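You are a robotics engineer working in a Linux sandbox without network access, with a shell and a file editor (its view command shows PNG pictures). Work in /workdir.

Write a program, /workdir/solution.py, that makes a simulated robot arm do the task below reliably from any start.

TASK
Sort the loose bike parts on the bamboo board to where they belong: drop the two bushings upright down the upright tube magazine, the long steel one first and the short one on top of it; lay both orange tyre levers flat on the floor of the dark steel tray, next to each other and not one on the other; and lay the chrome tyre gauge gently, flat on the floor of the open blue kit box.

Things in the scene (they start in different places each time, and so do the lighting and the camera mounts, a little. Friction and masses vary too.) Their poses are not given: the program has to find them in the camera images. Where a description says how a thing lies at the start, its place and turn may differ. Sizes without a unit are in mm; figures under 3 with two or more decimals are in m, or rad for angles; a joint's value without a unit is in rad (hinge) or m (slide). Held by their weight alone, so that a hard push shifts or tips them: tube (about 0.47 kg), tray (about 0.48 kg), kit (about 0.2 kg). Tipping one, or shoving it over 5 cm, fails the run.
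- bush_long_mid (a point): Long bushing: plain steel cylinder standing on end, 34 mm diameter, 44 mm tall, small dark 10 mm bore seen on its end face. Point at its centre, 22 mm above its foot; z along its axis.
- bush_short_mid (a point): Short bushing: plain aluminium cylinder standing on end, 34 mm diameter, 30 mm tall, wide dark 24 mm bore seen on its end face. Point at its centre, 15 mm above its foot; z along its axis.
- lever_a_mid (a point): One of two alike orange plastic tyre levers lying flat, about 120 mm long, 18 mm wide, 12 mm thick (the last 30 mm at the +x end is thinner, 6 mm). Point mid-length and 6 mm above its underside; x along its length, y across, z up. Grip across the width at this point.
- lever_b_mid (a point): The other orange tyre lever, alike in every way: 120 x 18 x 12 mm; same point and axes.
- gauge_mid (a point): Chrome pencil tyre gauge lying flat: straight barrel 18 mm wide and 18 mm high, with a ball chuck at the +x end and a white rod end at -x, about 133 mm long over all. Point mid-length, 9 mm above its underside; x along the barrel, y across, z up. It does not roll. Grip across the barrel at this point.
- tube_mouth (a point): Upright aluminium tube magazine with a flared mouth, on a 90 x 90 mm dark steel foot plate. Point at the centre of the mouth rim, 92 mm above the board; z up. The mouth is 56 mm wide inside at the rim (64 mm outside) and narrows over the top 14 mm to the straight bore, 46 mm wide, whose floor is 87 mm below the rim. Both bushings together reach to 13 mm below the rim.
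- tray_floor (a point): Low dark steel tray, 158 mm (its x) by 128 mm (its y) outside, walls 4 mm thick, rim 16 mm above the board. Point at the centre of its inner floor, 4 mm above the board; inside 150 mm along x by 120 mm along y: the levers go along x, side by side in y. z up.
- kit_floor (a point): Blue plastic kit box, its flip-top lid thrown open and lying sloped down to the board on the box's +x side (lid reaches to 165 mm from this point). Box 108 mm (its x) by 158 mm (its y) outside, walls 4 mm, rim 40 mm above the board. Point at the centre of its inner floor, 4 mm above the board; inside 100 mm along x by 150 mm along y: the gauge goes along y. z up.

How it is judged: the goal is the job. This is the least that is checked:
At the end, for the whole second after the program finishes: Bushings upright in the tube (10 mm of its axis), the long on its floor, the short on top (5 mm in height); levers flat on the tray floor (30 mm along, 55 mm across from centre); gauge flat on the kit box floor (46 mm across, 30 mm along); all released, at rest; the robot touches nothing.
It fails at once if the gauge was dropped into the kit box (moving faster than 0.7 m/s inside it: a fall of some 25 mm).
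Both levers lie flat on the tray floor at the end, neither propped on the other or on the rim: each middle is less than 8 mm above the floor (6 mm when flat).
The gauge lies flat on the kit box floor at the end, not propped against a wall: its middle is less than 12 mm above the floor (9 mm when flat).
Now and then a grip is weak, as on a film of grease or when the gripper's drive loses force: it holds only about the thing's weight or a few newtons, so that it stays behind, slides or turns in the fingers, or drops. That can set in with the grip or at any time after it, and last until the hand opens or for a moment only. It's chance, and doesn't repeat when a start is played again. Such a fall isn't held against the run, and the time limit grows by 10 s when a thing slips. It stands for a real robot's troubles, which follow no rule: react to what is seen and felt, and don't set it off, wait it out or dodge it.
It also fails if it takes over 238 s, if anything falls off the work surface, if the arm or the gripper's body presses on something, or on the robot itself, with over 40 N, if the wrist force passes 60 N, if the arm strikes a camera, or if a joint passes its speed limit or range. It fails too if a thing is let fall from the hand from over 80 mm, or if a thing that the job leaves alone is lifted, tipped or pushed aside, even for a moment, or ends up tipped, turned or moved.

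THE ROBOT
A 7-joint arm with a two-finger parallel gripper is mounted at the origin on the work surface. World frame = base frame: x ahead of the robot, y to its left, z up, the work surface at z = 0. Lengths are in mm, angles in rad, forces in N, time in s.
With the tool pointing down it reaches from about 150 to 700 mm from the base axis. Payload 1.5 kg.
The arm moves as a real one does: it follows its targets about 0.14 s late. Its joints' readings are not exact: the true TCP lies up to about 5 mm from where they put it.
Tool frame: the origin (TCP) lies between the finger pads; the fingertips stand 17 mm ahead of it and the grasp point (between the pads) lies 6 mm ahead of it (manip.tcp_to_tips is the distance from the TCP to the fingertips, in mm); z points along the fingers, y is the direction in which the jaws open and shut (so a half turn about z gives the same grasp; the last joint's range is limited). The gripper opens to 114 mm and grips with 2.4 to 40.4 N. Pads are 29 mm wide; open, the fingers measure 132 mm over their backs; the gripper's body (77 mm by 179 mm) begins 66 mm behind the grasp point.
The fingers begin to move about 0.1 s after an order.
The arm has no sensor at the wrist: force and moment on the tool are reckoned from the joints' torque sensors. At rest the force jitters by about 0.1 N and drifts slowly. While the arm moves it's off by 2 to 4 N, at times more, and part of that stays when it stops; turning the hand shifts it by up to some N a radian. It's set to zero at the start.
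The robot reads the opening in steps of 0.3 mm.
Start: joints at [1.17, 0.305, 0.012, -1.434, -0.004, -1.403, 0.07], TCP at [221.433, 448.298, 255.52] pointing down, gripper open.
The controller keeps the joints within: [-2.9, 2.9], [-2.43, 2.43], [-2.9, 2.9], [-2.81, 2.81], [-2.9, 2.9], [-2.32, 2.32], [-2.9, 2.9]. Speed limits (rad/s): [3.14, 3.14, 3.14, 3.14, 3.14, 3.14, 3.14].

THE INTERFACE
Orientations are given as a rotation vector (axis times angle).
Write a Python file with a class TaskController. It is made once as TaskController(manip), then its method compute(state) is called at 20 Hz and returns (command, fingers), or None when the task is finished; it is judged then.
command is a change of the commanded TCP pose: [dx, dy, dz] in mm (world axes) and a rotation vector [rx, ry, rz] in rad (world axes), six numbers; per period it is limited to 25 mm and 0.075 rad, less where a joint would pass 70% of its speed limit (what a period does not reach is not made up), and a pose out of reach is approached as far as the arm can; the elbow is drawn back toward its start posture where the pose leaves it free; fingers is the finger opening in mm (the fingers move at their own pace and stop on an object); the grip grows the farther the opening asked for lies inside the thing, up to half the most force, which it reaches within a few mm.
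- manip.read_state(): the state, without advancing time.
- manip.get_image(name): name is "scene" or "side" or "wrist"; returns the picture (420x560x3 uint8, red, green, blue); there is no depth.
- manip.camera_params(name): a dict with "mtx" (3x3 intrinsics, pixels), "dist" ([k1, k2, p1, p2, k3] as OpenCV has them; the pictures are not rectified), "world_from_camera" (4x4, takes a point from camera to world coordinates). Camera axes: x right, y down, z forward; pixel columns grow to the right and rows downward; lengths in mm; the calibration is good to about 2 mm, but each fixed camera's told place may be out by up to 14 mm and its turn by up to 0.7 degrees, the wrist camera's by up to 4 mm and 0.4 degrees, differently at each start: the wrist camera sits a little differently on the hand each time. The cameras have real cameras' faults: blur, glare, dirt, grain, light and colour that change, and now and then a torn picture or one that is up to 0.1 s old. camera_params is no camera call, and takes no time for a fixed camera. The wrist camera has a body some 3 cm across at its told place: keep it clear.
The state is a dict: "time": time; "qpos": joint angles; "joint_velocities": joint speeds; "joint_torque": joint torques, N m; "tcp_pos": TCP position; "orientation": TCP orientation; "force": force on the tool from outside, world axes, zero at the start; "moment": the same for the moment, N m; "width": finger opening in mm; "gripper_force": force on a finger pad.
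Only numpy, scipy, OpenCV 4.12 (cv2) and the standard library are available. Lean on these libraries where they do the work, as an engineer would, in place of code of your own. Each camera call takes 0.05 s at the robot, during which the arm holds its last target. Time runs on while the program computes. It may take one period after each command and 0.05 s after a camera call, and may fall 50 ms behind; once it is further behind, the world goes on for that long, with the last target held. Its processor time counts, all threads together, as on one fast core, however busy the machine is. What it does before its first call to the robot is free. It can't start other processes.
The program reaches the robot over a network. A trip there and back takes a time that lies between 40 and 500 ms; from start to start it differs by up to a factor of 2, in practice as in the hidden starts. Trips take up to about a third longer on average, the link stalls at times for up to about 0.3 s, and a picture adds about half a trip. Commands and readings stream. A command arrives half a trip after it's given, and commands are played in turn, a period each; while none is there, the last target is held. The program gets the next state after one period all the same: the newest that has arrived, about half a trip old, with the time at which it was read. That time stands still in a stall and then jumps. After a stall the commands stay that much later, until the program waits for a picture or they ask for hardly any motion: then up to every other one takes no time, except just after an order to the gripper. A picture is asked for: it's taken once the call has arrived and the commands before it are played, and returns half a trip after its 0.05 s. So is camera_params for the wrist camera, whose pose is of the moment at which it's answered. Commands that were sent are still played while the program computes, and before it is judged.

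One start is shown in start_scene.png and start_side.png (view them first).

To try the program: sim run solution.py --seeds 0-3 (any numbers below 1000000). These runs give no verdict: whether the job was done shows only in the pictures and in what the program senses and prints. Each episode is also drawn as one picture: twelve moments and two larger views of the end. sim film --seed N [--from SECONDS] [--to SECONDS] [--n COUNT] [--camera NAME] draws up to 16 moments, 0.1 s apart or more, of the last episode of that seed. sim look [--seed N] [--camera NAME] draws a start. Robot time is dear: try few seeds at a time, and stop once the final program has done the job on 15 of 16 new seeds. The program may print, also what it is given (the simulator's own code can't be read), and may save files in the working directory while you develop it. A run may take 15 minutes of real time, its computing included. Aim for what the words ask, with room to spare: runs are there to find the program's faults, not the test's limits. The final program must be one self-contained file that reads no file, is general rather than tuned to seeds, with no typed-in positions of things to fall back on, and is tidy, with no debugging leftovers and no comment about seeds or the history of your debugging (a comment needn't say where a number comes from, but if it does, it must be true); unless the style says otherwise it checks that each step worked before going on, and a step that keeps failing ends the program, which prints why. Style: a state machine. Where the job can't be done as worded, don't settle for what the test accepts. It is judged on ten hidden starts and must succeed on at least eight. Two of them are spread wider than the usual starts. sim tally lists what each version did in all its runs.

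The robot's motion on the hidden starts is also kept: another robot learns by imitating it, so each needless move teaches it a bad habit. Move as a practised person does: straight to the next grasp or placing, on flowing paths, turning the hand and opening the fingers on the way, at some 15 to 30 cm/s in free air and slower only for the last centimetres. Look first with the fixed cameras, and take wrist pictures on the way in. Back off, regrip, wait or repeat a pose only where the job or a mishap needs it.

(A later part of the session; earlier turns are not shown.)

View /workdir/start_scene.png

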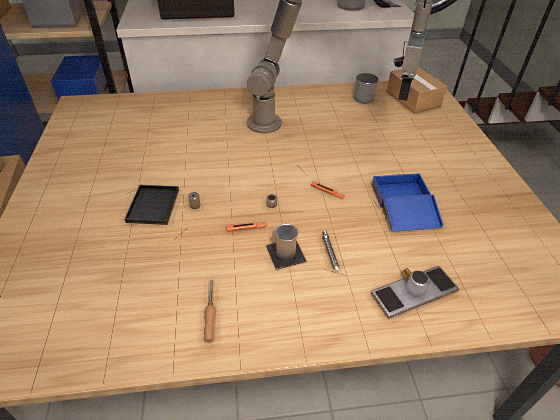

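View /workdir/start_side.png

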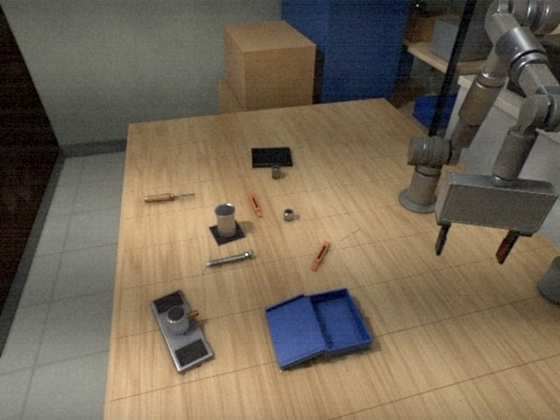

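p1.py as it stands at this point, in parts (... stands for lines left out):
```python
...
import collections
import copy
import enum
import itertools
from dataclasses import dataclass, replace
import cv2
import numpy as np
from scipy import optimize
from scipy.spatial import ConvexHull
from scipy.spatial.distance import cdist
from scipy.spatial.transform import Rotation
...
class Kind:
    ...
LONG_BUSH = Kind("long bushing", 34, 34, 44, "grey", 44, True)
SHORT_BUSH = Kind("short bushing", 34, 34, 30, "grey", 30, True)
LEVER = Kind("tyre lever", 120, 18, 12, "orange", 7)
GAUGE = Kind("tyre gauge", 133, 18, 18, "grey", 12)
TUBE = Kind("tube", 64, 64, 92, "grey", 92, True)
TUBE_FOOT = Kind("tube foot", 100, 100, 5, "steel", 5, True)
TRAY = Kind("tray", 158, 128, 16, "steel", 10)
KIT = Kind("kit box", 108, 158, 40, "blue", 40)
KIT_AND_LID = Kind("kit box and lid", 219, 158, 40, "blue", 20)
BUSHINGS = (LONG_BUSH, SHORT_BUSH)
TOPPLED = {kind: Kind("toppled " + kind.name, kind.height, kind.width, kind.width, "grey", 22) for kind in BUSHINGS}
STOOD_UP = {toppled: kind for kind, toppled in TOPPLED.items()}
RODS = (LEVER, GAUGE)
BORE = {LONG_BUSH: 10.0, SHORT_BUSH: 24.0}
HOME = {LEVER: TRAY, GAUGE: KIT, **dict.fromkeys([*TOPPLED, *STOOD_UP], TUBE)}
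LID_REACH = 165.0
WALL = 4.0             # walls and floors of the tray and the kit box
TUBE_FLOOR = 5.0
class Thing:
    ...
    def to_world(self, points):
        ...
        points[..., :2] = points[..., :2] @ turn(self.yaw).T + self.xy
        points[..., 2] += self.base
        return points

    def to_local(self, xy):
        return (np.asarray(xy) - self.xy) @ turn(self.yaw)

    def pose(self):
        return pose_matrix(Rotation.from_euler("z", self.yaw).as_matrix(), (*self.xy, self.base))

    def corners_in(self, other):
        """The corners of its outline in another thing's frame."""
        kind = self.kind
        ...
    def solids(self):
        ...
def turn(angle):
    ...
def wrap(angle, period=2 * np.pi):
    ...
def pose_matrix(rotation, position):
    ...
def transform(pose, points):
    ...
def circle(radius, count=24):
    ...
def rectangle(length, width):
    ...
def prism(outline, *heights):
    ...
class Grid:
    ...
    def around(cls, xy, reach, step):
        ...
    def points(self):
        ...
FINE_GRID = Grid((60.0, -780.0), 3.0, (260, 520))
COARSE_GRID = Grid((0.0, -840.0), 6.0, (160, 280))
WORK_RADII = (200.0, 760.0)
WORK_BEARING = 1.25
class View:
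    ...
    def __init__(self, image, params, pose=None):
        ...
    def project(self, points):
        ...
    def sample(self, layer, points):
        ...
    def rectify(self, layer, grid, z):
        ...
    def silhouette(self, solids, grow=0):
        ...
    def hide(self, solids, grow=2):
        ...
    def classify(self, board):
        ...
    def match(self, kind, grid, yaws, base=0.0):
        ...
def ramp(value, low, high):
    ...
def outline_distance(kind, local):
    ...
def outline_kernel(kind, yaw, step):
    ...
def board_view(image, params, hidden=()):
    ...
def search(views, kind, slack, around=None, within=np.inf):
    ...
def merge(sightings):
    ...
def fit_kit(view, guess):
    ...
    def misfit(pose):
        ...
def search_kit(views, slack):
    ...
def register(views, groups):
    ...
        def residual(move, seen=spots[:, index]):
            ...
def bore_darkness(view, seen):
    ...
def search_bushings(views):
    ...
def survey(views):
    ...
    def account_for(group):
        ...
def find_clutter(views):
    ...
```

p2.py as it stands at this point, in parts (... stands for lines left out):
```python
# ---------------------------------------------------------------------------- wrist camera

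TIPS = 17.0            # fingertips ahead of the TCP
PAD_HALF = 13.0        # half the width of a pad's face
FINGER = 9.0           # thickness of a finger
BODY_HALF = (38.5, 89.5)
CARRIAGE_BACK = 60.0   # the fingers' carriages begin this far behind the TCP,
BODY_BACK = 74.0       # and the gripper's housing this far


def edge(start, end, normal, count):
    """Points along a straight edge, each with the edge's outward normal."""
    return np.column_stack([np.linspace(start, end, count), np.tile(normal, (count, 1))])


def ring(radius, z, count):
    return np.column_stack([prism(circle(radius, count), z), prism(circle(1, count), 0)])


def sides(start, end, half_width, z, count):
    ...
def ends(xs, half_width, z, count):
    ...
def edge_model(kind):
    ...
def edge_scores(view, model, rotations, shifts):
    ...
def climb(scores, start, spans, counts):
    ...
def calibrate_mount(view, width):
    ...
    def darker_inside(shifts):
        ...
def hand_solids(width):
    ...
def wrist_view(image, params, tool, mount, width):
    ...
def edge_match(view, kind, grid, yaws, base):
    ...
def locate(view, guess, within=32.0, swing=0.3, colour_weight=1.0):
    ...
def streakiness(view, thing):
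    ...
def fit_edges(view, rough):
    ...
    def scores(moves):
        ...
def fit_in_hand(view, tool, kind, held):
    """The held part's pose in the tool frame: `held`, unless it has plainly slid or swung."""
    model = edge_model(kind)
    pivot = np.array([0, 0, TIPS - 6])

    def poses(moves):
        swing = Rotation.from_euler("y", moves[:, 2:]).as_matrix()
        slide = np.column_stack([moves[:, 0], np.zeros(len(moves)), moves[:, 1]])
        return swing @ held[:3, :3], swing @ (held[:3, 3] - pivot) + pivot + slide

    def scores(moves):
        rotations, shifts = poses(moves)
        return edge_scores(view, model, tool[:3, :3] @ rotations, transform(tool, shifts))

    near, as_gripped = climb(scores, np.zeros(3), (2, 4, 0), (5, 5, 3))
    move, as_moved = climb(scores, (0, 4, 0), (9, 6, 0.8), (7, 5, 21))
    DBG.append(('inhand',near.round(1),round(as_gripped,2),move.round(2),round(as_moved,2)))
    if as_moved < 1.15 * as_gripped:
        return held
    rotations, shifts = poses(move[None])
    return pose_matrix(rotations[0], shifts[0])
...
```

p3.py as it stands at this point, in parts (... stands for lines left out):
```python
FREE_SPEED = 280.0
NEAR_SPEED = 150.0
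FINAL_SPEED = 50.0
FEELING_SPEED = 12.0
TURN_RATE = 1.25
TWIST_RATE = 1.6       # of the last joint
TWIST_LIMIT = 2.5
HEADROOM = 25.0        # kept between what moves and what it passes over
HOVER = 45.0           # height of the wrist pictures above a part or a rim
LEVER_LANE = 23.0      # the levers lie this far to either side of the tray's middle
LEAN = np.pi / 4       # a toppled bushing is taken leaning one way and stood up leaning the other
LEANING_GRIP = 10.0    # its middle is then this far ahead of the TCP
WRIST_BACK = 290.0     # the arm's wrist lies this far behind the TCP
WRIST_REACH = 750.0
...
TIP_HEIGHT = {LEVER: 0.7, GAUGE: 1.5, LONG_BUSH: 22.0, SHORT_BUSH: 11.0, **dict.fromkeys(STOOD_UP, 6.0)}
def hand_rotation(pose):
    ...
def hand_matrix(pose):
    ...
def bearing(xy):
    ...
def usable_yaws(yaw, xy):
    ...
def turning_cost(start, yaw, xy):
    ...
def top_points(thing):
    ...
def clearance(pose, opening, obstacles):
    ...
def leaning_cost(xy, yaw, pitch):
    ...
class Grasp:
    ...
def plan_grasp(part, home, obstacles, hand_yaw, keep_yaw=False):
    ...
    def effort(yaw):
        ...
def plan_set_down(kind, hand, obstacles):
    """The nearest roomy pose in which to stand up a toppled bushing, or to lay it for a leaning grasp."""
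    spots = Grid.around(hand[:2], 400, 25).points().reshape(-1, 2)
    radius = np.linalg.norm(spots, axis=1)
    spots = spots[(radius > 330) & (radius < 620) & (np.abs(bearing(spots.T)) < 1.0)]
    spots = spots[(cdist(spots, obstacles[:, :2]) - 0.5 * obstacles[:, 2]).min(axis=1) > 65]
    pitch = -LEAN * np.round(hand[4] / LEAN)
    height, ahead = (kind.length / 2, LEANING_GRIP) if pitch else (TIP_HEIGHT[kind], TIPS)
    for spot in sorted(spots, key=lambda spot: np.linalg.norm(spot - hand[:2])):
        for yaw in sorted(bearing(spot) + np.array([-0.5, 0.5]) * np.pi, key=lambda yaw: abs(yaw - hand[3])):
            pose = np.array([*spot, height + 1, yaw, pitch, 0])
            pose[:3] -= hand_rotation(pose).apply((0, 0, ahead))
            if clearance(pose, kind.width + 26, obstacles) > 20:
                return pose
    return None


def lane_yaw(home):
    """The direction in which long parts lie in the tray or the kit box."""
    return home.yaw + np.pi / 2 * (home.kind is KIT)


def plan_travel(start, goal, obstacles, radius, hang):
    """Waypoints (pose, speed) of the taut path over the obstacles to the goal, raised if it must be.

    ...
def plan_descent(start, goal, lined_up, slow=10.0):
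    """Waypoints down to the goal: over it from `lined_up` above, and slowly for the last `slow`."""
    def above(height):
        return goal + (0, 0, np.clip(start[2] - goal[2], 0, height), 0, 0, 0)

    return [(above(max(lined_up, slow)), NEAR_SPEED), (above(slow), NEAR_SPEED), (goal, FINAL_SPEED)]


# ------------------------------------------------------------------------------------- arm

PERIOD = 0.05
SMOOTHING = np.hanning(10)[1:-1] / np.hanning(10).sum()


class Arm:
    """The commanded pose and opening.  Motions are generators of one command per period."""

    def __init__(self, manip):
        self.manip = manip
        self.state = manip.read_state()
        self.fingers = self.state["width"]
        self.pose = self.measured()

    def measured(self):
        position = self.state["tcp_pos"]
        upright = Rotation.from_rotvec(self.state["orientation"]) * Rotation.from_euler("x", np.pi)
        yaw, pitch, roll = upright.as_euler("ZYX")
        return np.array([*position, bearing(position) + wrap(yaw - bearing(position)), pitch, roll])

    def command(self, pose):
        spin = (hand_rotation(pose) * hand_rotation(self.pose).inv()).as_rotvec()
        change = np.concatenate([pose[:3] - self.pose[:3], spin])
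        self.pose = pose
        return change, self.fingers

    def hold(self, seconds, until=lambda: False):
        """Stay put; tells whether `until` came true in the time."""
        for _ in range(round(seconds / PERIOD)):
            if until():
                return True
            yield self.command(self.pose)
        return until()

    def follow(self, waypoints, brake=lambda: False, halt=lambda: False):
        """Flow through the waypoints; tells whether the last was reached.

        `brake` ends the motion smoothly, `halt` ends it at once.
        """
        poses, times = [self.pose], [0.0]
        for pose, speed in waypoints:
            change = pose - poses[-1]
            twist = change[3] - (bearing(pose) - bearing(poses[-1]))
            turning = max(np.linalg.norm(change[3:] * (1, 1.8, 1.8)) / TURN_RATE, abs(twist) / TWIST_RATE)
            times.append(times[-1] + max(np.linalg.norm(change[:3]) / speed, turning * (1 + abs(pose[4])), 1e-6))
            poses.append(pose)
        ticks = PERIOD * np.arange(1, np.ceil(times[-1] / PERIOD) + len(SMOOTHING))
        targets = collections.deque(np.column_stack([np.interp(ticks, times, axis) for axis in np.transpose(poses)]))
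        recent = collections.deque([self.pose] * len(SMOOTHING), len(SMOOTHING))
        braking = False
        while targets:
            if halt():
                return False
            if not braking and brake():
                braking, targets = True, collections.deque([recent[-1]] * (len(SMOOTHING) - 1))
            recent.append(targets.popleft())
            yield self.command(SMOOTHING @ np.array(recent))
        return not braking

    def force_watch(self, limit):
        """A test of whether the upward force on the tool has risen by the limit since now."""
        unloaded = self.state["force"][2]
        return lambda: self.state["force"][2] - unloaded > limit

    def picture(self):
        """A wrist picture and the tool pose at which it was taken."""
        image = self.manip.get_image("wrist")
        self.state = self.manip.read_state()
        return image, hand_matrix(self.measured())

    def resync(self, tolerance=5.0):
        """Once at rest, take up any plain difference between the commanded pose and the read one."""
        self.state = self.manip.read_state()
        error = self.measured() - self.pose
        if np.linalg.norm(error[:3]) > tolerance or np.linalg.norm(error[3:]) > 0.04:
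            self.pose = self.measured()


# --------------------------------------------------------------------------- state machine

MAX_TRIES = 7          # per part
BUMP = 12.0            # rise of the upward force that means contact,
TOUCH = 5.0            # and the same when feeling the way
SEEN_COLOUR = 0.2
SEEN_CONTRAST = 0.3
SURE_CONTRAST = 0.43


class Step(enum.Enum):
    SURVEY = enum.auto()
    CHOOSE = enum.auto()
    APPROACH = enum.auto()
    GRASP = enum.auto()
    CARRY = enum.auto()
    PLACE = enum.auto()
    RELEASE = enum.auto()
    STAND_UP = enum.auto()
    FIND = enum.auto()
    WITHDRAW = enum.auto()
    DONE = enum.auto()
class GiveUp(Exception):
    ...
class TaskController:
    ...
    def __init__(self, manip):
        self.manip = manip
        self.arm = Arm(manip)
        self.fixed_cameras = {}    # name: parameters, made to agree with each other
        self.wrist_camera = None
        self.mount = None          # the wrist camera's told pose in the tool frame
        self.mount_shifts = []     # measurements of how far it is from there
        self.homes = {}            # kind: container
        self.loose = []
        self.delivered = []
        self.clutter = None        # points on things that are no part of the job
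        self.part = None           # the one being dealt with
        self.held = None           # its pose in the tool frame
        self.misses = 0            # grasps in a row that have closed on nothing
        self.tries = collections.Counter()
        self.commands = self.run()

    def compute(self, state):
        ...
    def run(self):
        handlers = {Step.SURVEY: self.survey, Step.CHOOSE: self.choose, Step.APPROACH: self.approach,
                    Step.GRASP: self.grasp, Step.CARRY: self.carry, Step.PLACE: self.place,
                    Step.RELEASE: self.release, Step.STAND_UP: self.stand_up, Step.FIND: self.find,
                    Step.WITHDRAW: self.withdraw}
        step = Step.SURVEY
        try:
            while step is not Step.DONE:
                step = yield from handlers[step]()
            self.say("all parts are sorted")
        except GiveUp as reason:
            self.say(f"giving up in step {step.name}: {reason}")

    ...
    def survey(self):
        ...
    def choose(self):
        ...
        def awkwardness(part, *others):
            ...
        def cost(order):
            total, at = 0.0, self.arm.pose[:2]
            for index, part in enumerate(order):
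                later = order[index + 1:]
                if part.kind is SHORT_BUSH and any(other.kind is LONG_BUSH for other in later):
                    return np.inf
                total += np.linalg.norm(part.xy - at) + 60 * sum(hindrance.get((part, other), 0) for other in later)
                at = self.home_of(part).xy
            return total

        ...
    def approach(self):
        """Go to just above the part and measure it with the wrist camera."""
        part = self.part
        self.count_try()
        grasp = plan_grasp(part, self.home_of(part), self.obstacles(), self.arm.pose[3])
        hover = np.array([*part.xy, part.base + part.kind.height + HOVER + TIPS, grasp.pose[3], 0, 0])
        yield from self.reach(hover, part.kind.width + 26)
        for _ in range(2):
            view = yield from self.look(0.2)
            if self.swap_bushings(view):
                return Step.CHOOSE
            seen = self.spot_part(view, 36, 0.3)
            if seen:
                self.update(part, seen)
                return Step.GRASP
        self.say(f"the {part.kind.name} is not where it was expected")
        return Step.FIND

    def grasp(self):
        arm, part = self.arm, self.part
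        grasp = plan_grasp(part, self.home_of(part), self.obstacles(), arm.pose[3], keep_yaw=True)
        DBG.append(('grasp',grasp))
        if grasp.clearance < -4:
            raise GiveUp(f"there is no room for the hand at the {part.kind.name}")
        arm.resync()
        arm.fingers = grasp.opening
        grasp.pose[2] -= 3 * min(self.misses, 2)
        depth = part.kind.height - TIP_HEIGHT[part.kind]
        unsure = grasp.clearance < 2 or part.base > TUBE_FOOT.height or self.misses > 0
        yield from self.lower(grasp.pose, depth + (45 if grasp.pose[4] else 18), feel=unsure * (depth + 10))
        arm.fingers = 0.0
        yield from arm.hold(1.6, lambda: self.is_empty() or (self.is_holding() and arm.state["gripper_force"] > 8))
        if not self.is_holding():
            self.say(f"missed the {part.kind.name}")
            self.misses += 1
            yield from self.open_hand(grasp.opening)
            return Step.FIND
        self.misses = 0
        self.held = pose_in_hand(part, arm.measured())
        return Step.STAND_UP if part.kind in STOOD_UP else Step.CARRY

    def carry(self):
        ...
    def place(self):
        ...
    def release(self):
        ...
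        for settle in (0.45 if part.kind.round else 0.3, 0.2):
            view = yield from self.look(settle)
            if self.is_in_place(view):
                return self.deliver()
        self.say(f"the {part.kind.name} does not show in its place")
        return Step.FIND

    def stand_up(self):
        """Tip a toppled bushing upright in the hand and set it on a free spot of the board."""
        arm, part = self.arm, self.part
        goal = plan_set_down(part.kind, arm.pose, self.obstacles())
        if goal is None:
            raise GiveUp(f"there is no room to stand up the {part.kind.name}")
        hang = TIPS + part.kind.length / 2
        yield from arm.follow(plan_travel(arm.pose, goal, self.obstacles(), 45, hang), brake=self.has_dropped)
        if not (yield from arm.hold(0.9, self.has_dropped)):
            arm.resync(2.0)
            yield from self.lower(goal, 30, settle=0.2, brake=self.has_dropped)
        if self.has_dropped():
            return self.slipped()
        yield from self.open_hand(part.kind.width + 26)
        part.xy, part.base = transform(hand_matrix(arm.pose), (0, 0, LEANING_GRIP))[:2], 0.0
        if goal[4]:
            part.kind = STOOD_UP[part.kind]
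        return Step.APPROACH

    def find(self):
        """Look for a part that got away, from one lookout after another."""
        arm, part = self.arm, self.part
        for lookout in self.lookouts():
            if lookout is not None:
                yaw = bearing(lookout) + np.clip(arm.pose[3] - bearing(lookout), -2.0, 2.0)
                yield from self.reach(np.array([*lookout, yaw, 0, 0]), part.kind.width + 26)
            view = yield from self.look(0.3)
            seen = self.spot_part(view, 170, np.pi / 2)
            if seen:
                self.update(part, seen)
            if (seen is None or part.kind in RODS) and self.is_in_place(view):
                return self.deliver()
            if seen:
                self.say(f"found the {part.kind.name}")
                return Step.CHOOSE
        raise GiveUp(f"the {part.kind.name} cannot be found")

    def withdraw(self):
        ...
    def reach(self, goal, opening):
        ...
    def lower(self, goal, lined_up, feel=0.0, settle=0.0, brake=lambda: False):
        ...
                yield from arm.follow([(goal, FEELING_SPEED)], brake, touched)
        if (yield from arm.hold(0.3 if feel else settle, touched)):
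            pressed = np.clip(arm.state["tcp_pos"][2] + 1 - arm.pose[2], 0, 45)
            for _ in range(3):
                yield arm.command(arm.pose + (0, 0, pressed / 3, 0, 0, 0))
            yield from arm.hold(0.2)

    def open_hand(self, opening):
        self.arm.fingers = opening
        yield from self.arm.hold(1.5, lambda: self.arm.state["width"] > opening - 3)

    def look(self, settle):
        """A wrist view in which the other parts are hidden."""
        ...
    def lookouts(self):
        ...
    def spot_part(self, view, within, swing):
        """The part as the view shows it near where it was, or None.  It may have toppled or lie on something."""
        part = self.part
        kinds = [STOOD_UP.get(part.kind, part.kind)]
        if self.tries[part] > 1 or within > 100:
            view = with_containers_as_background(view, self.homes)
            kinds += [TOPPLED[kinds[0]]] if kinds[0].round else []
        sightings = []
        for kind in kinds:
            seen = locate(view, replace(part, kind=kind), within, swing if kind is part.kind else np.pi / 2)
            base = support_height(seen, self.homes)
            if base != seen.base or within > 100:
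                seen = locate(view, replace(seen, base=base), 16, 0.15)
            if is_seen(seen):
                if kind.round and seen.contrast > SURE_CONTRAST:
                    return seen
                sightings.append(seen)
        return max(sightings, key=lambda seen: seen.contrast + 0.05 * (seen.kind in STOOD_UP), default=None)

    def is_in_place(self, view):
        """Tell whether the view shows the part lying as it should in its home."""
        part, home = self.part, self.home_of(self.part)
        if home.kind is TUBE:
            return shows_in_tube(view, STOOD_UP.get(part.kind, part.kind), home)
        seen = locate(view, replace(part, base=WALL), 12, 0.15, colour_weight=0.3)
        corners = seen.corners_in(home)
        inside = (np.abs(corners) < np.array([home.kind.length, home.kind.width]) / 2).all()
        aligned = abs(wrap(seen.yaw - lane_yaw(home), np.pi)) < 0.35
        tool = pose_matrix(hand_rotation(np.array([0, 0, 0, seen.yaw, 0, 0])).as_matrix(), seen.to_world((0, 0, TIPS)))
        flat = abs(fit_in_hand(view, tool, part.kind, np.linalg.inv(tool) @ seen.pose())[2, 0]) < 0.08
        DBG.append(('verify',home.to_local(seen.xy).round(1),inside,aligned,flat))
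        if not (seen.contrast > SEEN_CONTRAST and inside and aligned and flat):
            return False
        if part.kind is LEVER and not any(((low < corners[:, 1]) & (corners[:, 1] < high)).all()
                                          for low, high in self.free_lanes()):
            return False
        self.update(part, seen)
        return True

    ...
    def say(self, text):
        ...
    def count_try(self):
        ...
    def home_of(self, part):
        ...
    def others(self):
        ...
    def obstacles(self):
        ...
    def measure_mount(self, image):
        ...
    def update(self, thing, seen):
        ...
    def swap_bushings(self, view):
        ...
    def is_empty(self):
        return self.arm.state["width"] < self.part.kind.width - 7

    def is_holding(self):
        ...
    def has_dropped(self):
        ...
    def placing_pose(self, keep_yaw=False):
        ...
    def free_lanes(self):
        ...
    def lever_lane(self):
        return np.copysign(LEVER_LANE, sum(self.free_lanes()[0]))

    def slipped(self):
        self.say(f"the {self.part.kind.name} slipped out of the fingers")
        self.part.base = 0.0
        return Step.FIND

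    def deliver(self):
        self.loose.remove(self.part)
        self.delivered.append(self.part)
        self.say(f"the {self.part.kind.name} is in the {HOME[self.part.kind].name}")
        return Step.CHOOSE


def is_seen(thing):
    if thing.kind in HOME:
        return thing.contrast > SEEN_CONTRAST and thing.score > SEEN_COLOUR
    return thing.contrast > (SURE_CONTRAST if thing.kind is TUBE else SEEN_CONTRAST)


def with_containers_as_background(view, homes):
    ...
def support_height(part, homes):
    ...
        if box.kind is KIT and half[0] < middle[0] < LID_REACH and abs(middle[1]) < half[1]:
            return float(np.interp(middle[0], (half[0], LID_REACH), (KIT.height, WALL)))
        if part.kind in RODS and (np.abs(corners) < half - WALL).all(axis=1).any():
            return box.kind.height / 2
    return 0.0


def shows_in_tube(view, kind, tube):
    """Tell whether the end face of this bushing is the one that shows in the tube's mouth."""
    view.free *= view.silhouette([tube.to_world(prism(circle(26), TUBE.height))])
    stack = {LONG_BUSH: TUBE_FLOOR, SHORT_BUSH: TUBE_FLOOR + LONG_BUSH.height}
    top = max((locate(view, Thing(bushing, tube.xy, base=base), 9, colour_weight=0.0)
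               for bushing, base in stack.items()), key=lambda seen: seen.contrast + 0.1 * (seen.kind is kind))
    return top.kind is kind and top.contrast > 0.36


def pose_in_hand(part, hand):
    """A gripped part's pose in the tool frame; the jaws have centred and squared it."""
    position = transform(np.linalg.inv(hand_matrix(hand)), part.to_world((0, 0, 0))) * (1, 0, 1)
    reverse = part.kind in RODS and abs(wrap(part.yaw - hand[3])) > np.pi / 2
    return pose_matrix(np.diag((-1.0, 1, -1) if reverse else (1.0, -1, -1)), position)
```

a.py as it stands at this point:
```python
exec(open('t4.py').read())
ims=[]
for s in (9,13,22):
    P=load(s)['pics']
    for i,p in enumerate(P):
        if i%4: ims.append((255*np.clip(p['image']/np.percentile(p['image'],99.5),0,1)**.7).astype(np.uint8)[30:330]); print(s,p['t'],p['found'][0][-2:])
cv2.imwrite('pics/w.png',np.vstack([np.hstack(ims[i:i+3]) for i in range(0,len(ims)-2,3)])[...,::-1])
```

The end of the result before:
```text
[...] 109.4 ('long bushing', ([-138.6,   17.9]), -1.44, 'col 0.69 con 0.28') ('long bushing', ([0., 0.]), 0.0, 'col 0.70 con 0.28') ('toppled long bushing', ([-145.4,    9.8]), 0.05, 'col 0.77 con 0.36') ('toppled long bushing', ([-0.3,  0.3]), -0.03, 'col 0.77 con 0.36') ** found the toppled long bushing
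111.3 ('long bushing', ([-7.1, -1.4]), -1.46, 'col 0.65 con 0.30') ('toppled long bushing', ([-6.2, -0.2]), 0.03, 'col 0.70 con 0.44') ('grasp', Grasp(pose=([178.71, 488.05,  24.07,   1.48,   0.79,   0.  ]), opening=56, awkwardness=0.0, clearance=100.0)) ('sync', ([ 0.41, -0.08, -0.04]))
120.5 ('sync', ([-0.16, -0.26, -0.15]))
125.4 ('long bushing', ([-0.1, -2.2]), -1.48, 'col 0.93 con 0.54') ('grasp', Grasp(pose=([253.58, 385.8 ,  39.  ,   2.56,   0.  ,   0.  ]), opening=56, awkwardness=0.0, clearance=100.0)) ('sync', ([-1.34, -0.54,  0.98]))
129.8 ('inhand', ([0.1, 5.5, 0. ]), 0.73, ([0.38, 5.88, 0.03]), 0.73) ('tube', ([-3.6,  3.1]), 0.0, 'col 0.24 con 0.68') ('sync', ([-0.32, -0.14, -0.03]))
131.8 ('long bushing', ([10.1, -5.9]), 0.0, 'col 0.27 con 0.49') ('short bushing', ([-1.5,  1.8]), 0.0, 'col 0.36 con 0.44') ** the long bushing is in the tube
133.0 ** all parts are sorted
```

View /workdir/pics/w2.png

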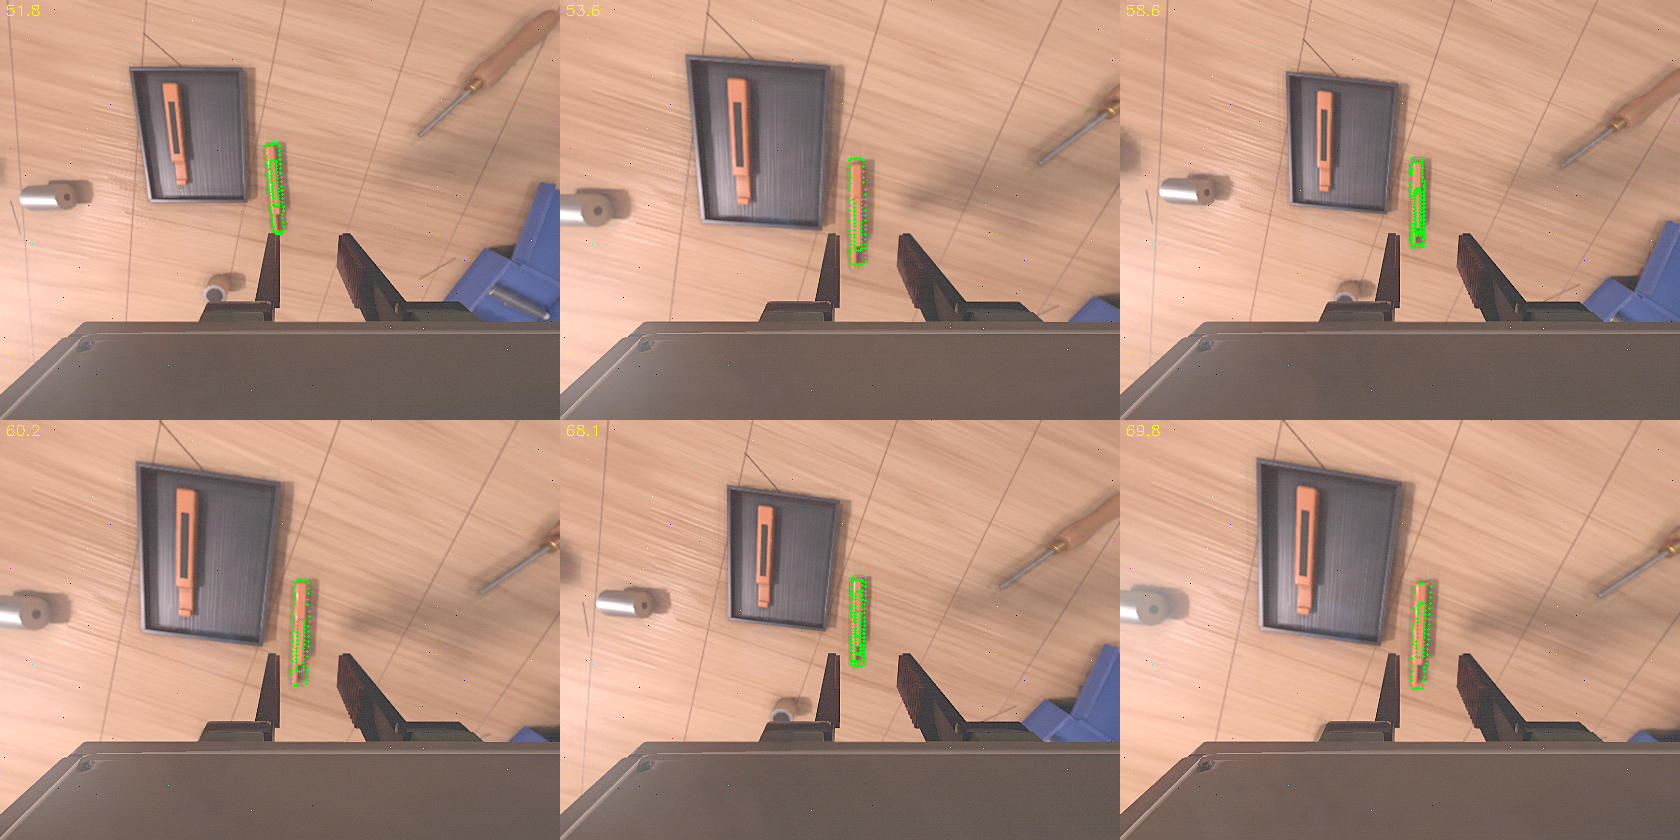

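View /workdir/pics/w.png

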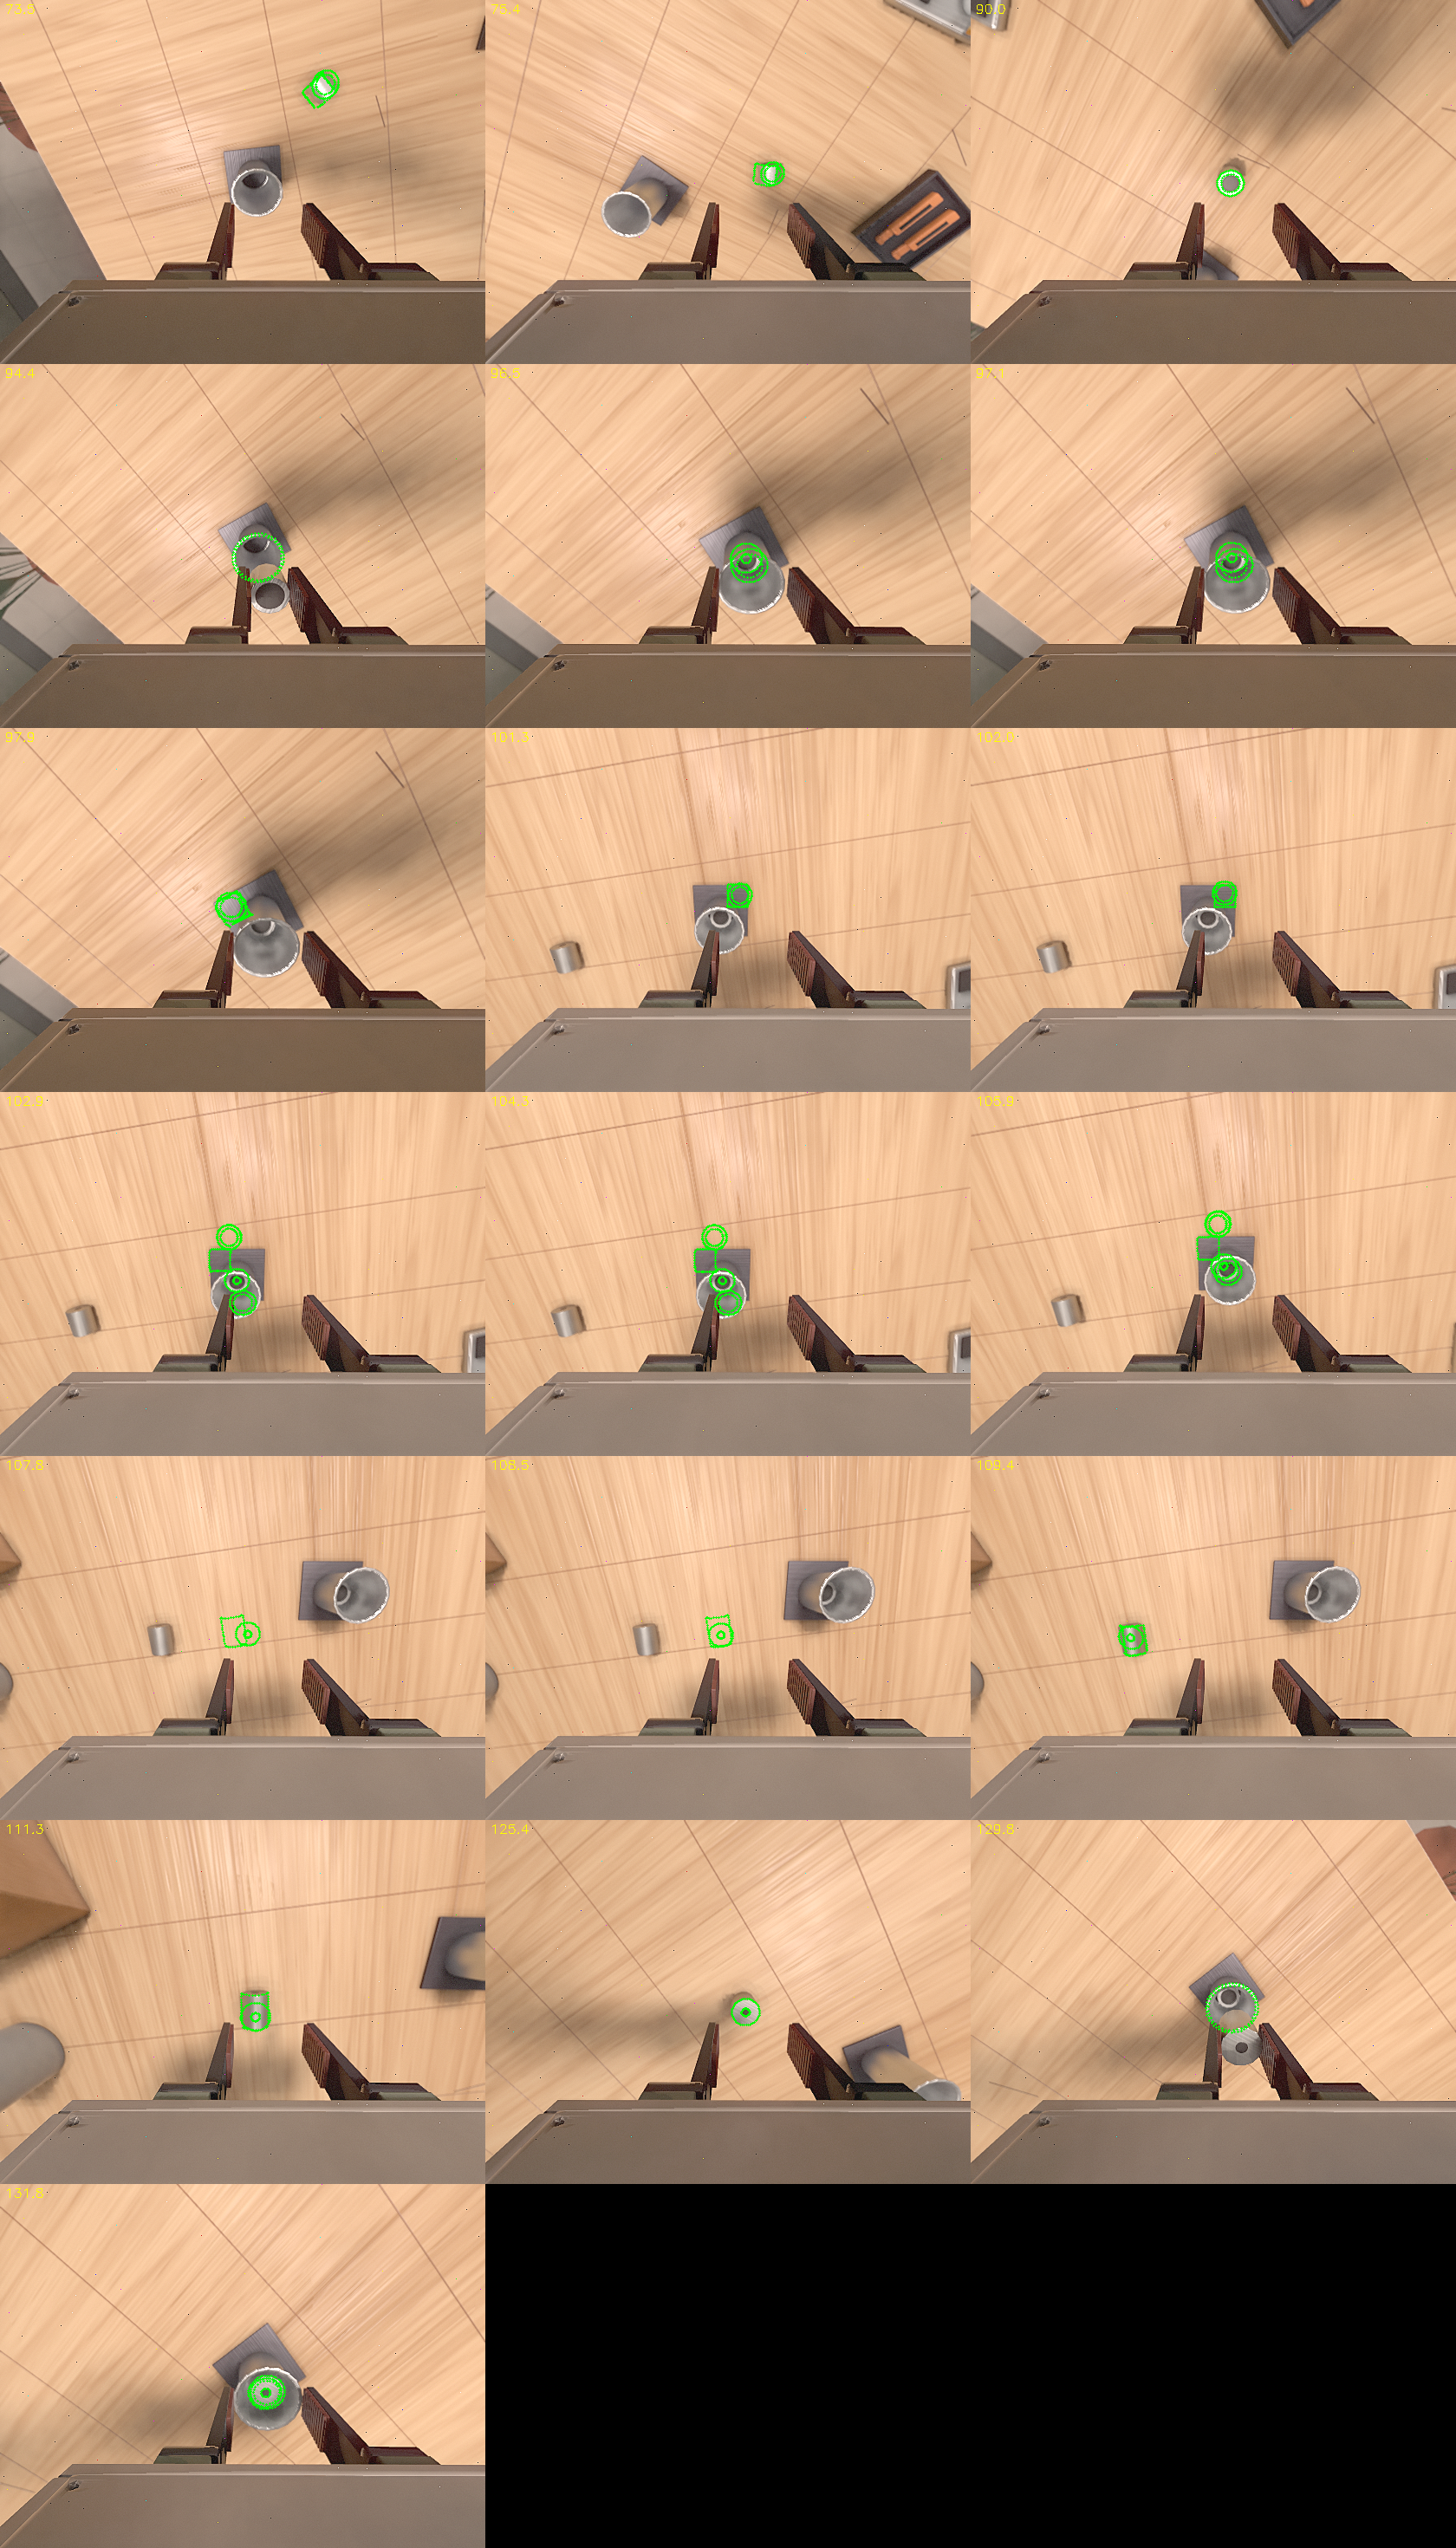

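```bash
cd /workdir; cat > ed.py <<'E'
def rep(s,a,b):
    assert a in s,a
    return s.replace(a,b)
def between(s,a,b,new):
    i=s.index(a); j=s.index(b,i); return s[:i]+new+s[j:]
E
python3 - <<'E'
from ed import *
s=open('p1.py').read()
s=rep(s,'''    def pose(self):''','''    @property
    def identity(self):
        """Its kind, whether it has toppled or not."""
        return STOOD_UP.get(self.kind, self.kind)

    def pose(self):''')
open('p1.py','w').write(s)
t=open('p2.py').read()
t=rep(t,"if as_moved < 1.15 * as_gripped:","if as_moved < max(1.15 * as_gripped, SURE_CONTRAST):")
s=open('p3.py').read()
s=rep(s,"part.kind is SHORT_BUSH and any(other.kind is LONG_BUSH","part.identity is SHORT_BUSH and any(other.identity is LONG_BUSH")
s=rep(s,"total, at = 0.0, self.arm.pose[:2]","total, at = -400.0 * (order[0] is self.part), self.arm.pose[:2]    # rather finish what was begun")
s=s.replace("STOOD_UP.get(part.kind, part.kind)","part.identity")
s=between(s,"def shows_in_tube","def pose_in_hand",'''def bore_in_tube(view, kind, tube):
    """How much darker than its end face a bushing's bore shows at its proper depth in the tube."""
    visible = view.free * view.silhouette([tube.to_world(prism(circle(26), TUBE.height))])
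    top = TUBE_FLOOR + LONG_BUSH.height + SHORT_BUSH.height * (kind is SHORT_BUSH)
    centres = Grid.around(tube.xy, 9, 0.6).points().reshape(-1, 2)
    centres = prism(centres[np.linalg.norm(centres - tube.xy, axis=1) < 9], top)[:, None]
    bore, face = (centres + prism(circle(BORE[kind] / 2 + offset, 32), 0) for offset in (-2.5, 2.5))
    shown = np.minimum(view.sample(visible, bore), view.sample(visible, face)) > 0.5
    darker = np.sort(np.where(shown, (view.sample(view.log, face) - view.sample(view.log, bore)).mean(axis=2), np.inf))
    count = shown.sum(axis=1)
    nearly_all_round = darker[np.arange(len(darker)), count // 6]
    return float(nearly_all_round[count > 20].max(initial=0))


def underside_of_lever(view, lever):
    """To which side (+1 or -1 along its y) a lever on its edge has its underside: the thin end is flush with it."""
    along, across = np.meshgrid(np.linspace(-6, 6, 7), np.linspace(-12, 12, 25))
    middles = []
    for station in (-40, 0, 40):
        orange = view.sample(view.maps["orange"], lever.to_world(np.dstack([along + station, across, 0 * along + 12])))
        middles.append((orange * across).sum() / (orange.sum() + 1e-6))
    DBG.append(('under',middles))
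    return 1 if middles[0] + middles[2] > 2 * middles[1] else -1


''')
s=rep(s,"            return shows_in_tube(view, part.identity, home)","            DBG.append(('bore',round(bore_in_tube(view, part.identity, home),2)))\n            return bore_in_tube(view, part.identity, home) > BORE_CONTRAST")
# move the picture helpers to the wrist camera section
i=s.index('def is_seen'); j=s.index('def pose_in_hand'); helpers=s[i:j]; hand=s[j:]; s=s[:i].rstrip()+'\n'
s=rep(s,"def lane_yaw(",hand+"\n\ndef lane_yaw(")
s=rep(s,"SEEN_COLOUR = 0.2\nSEEN_CONTRAST = 0.3\nSURE_CONTRAST = 0.43\n","")
t=rep(t,"housing this far\n","housing this far\nSEEN_COLOUR = 0.2      # least fits at which a thing counts as seen\nSEEN_CONTRAST = 0.28\nSURE_CONTRAST = 0.43\nBORE_CONTRAST = 0.1\n")
t=t.replace("DBG=[]\n","")+"\n\n"+helpers.rstrip()+"\nDBG=[]\n"
s=rep(s,'''        for _ in range(2):
            view = yield from self.look(0.2)
            if self.swap_bushings(view):
                return Step.CHOOSE
            seen = self.spot_part(view, 36, 0.3)
            if seen:
                self.update(part, seen)
                return Step.GRASP
''','''        for second_look in (False, True):
            self.view = yield from self.look(0.2 if self.tries[part] == 1 else 0.4)
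            if self.swap_bushings(self.view):
                return Step.CHOOSE
            seen = self.spot_part(self.view, 36, 0.3)
            if seen:
                rolling = seen.kind in STOOD_UP and np.linalg.norm(seen.xy - part.xy) > 3
                self.update(part, seen)
                if not rolling:
                    return Step.GRASP
                if second_look:
                    yield from self.arm.hold(1.0)
''')
s=rep(s,"        self.misses = 0            #","        self.view = None           # the wrist view in which it was last measured\n        self.misses = 0            #")
s=rep(s,'''        yield from arm.hold(1.6, lambda: self.is_empty() or (self.is_holding() and arm.state["gripper_force"] > 8))
        if not self.is_holding():
''','''        yield from arm.hold(1.6, lambda: arm.state["width"] < 6 or self.is_holding() and arm.state["gripper_force"] > 8)
        if part.kind is LEVER and abs(arm.state["width"] - LEVER.height) < 1.5:
            self.say("the tyre lever lies on its edge")
            return Step.TIP_FLAT
        if not self.is_holding():
''')
s=between(s,"    def stand_up(self)","    def find(self)",'''    def stand_up(self):
        """Tip a toppled bushing upright in the hand and set it on the board."""
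        part = self.part
        if not (yield from self.move_to_free_spot()):
            return self.slipped()
        yield from self.open_hand(part.kind.width + 26)
        if abs(self.arm.pose[4]) > LEAN / 2:
            part.kind = part.identity
        return Step.APPROACH

    def tip_flat(self):
        """Push a lever that is on its edge over onto its underside with a fingertip."""
        arm, part = self.arm, self.part
        side = underside_of_lever(self.view, part) * np.sign(np.cos(part.yaw - arm.pose[3]))
        cramped = cdist(top_points(part)[:, :2], self.obstacles()[:, :2]).min() < 45
        if cramped and not (yield from self.move_to_free_spot()):
            return self.slipped()
        yield from self.open_hand(40)
        raised = arm.pose + (0, 0, LEVER.height - 1, 0, 0, 0)
        pushed = raised + (*(30 * side * turn(arm.pose[3])[:, 1]), 0, 0, 0, 0)
        yield from arm.follow([(raised, FINAL_SPEED), (pushed, FINAL_SPEED)])
        part.xy = (raised[:2] + pushed[:2]) / 2
        return Step.APPROACH

''')
s=rep(s,"    def open_hand(",'''    def move_to_free_spot(self):
        """Bring the held part down on a roomy spot of the board; tells whether it stayed in the hand."""
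        arm, part = self.arm, self.part
        goal = plan_set_down(part.kind, arm.pose, self.obstacles())
        if goal is None:
            raise GiveUp(f"there is no room to set down the {part.kind.name}")
        path = plan_travel(arm.pose, goal, self.obstacles(), part.kind.length / 2 + 20, TIPS + 20)
        yield from arm.follow(path, brake=self.has_dropped)
        if not (yield from arm.hold(0.8, self.has_dropped)):    # a leaning hand may have lagged behind for good
            arm.resync(2.0)
            yield from self.lower(goal, 30, settle=0.2, brake=self.has_dropped)
        if self.has_dropped():
            return False
        part.xy = transform(hand_matrix(arm.pose), (0, 0, LEANING_GRIP))[:2]
        part.yaw, part.base = arm.pose[3], 0.0
        return True

    def open_hand(''')
s=rep(s,".min(axis=1) > 65]",".min(axis=1) > max(65, kind.length / 2 + 25)]")
s=rep(s,'self.arm.state["width"] < self.part.kind.width - 7','self.arm.state["width"] < self.part.kind.width - 9')
s=rep(s,"    STAND_UP = enum.auto()\n","    STAND_UP = enum.auto()\n    TIP_FLAT = enum.auto()\n")
s=rep(s,"Step.FIND: self.find,\n                    Step.WITHDRAW","Step.TIP_FLAT: self.tip_flat,\n                    Step.FIND: self.find, Step.WITHDRAW")
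s=rep(s,"    def deliver(self):\n","    def deliver(self):\n        self.part.kind = self.part.identity\n        if self.part.kind.round:\n            self.part.xy = self.homes[TUBE].xy\n")
s=rep(s,'''            seen = self.spot_part(view, 170, np.pi / 2)
            if seen:
                self.update(part, seen)
            if (seen is None or part.kind in RODS) and self.is_in_place(view):
                return self.deliver()
''','''            seen = self.spot_part(view, 170, np.pi / 2)
            near_home = np.linalg.norm((seen or part).xy - self.home_of(part).xy) < 70
            if seen:
                self.update(part, seen)
            if near_home and self.is_in_place(view):
                return self.deliver()
''')
open('p3.py','w').write(s); open('p2.py','w').write(t)
E
cat > a.py <<'E'
exec(open('t4.py').read())
for s in ('0','1','3','10','20','d9','d13','d22','e13'):
    R=load(s); tube=[Thing(TUBE,h[1]) for h in R['homes'] if h[0]=='tube'][0]
    for p in R['pics']:
        if np.linalg.norm(p['tool'][:2,3]-tube.xy)<40 and p['width']>45:
            v=mk(p); t=locate(v,tube); print(s,round(p['t'],1),p['found'][0][0],round(p['tool'][2,3]),t.xy-tube.xy,[round(bore_in_tube(v,k,x),2) for x in (tube,t) for k in BUSHINGS])
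ims=[]
for p in load('e9')['pics']:
    if 53<p['t']<90 and p['tool'][2,3]<120:
        v=mk(p); n,xy,yaw,base=p['found'][0][:4]; f=locate(v,Thing(LEVER,xy,yaw)); print(f.yaw,underside_of_lever(v,f),DBG[-1])
        X,Y=np.meshgrid(np.arange(-90,90,.125),np.arange(-16,16,.125))
        ims.append(v.sample(p['image'],f.to_world(np.dstack([X,Y,0*X+12]))))
cv2.imwrite('pics/w.png',np.vstack(ims[:2])[...,::-1])
E
python3 a.py
```

View /workdir/pics/w.png

```text
0 10.2 long bushing 128 [-3.9  5.9] [0.28, 0.0, 0.07, 0.0]
0 44.8 short bushing 149 [-1.   0.4] [0.59, 0.01, 0.59, 0.04]
1 20.3 long bushing 112 [2.6 2.2] [0.6, 0.04, 0.6, 0.04]
1 38.0 short bushing 112 [ 0.1 -1.1] [0.1, 0.83, 0.1, 0.83]
3 20.6 long bushing 112 [0.6 0. ] [0.71, 0.09, 0.71, 0.09]
3 38.8 short bushing 112 [1.  1.2] [0.07, 0.94, 0.17, 0.95]
10 21.4 long bushing 112 [2.8 0.1] [0.53, 0.06, 0.59, 0.07]
10 49.5 short bushing 111 [0.1 0.8] [0.0, 1.02, 0.12, 1.01]
20 20.3 long bushing 111 [1.  1.5] [1.08, 0.09, 1.06, 0.07]
d9 10.9 long bushing 177 [ 2.2 -5.6] [0.02, 0.23, 0.02, 0.11]
d9 21.2 short bushing 177 [ 2.4 -6. ] [0.02, 0.15, 0.03, 0.1]
d13 11.4 long bushing 177 [0.5 3. ] [0.0, 0.06, 0.01, 0.0]
d13 25.8 short bushing 177 [-0.2  3.8] [0.0, 0.04, 0.03, 0.02]
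d22 10.5 long bushing 177 [3.9 0.5] [0.06, 0.1, 0.11, 0.13]
d22 23.3 short bushing 177 [4.4 0. ] [0.11, 0.14, 0.11, 0.27]
e13 49.0 long bushing 177 [ 5.1 -2.2] [0.19, 0.04, 0.17, 0.04]
e13 73.5 short bushing 177 [ 5.8 -2.1] [0.19, 0.05, 0.18, 0.07]
e13 96.5 long bushing 112 [ 5.2 -2. ] [0.14, 0.06, 0.21, 0.12]
e13 97.1 long bushing 112 [ 5.6 -2.4] [0.12, 0.05, 0.21, 0.12]
e13 97.9 short bushing 112 [ 5.6 -2.1] [0.13, 0.04, 0.28, 0.12]
e13 101.3 short bushing 177 [1.8 1.8] [0.03, 0.0, 0.07, 0.0]
e13 102.0 short bushing 177 [3.  1.2] [0.06, 0.0, 0.04, 0.0]
e13 102.9 short bushing 177 [2.5 1.8] [0.01, 0.0, 0.02, 0.0]
e13 104.3 short bushing 177 [2.8 1.6] [0.06, 0.0, 0.06, 0.0]
e13 105.9 short bushing 177 [2.4 0.6] [0.06, 0.01, 0.08, 0.01]
e13 131.8 long bushing 111 [-0.5  0.4] [0.29, 0.0, 0.12, 0.0]
6.608584563792839 1 ('under', [4.215081050842858, 1.011151228856812, 0.7033663202842103])
6.63088438887831 1 ('under', [5.175737075947146, 1.613363508448136, 0.6917103038041471])
16.055462174733158 -1 ('under', [-1.685871213243909, -2.005176866642691, -4.186698290899306])
19.223304828322952 1 ('under', [5.524872128454821, 1.7623477739771396, 0.502656999910212])
19.245604653408424 1 ('under', [5.181732544159627, 1.7459494543922078, 0.6673568063112167])
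```

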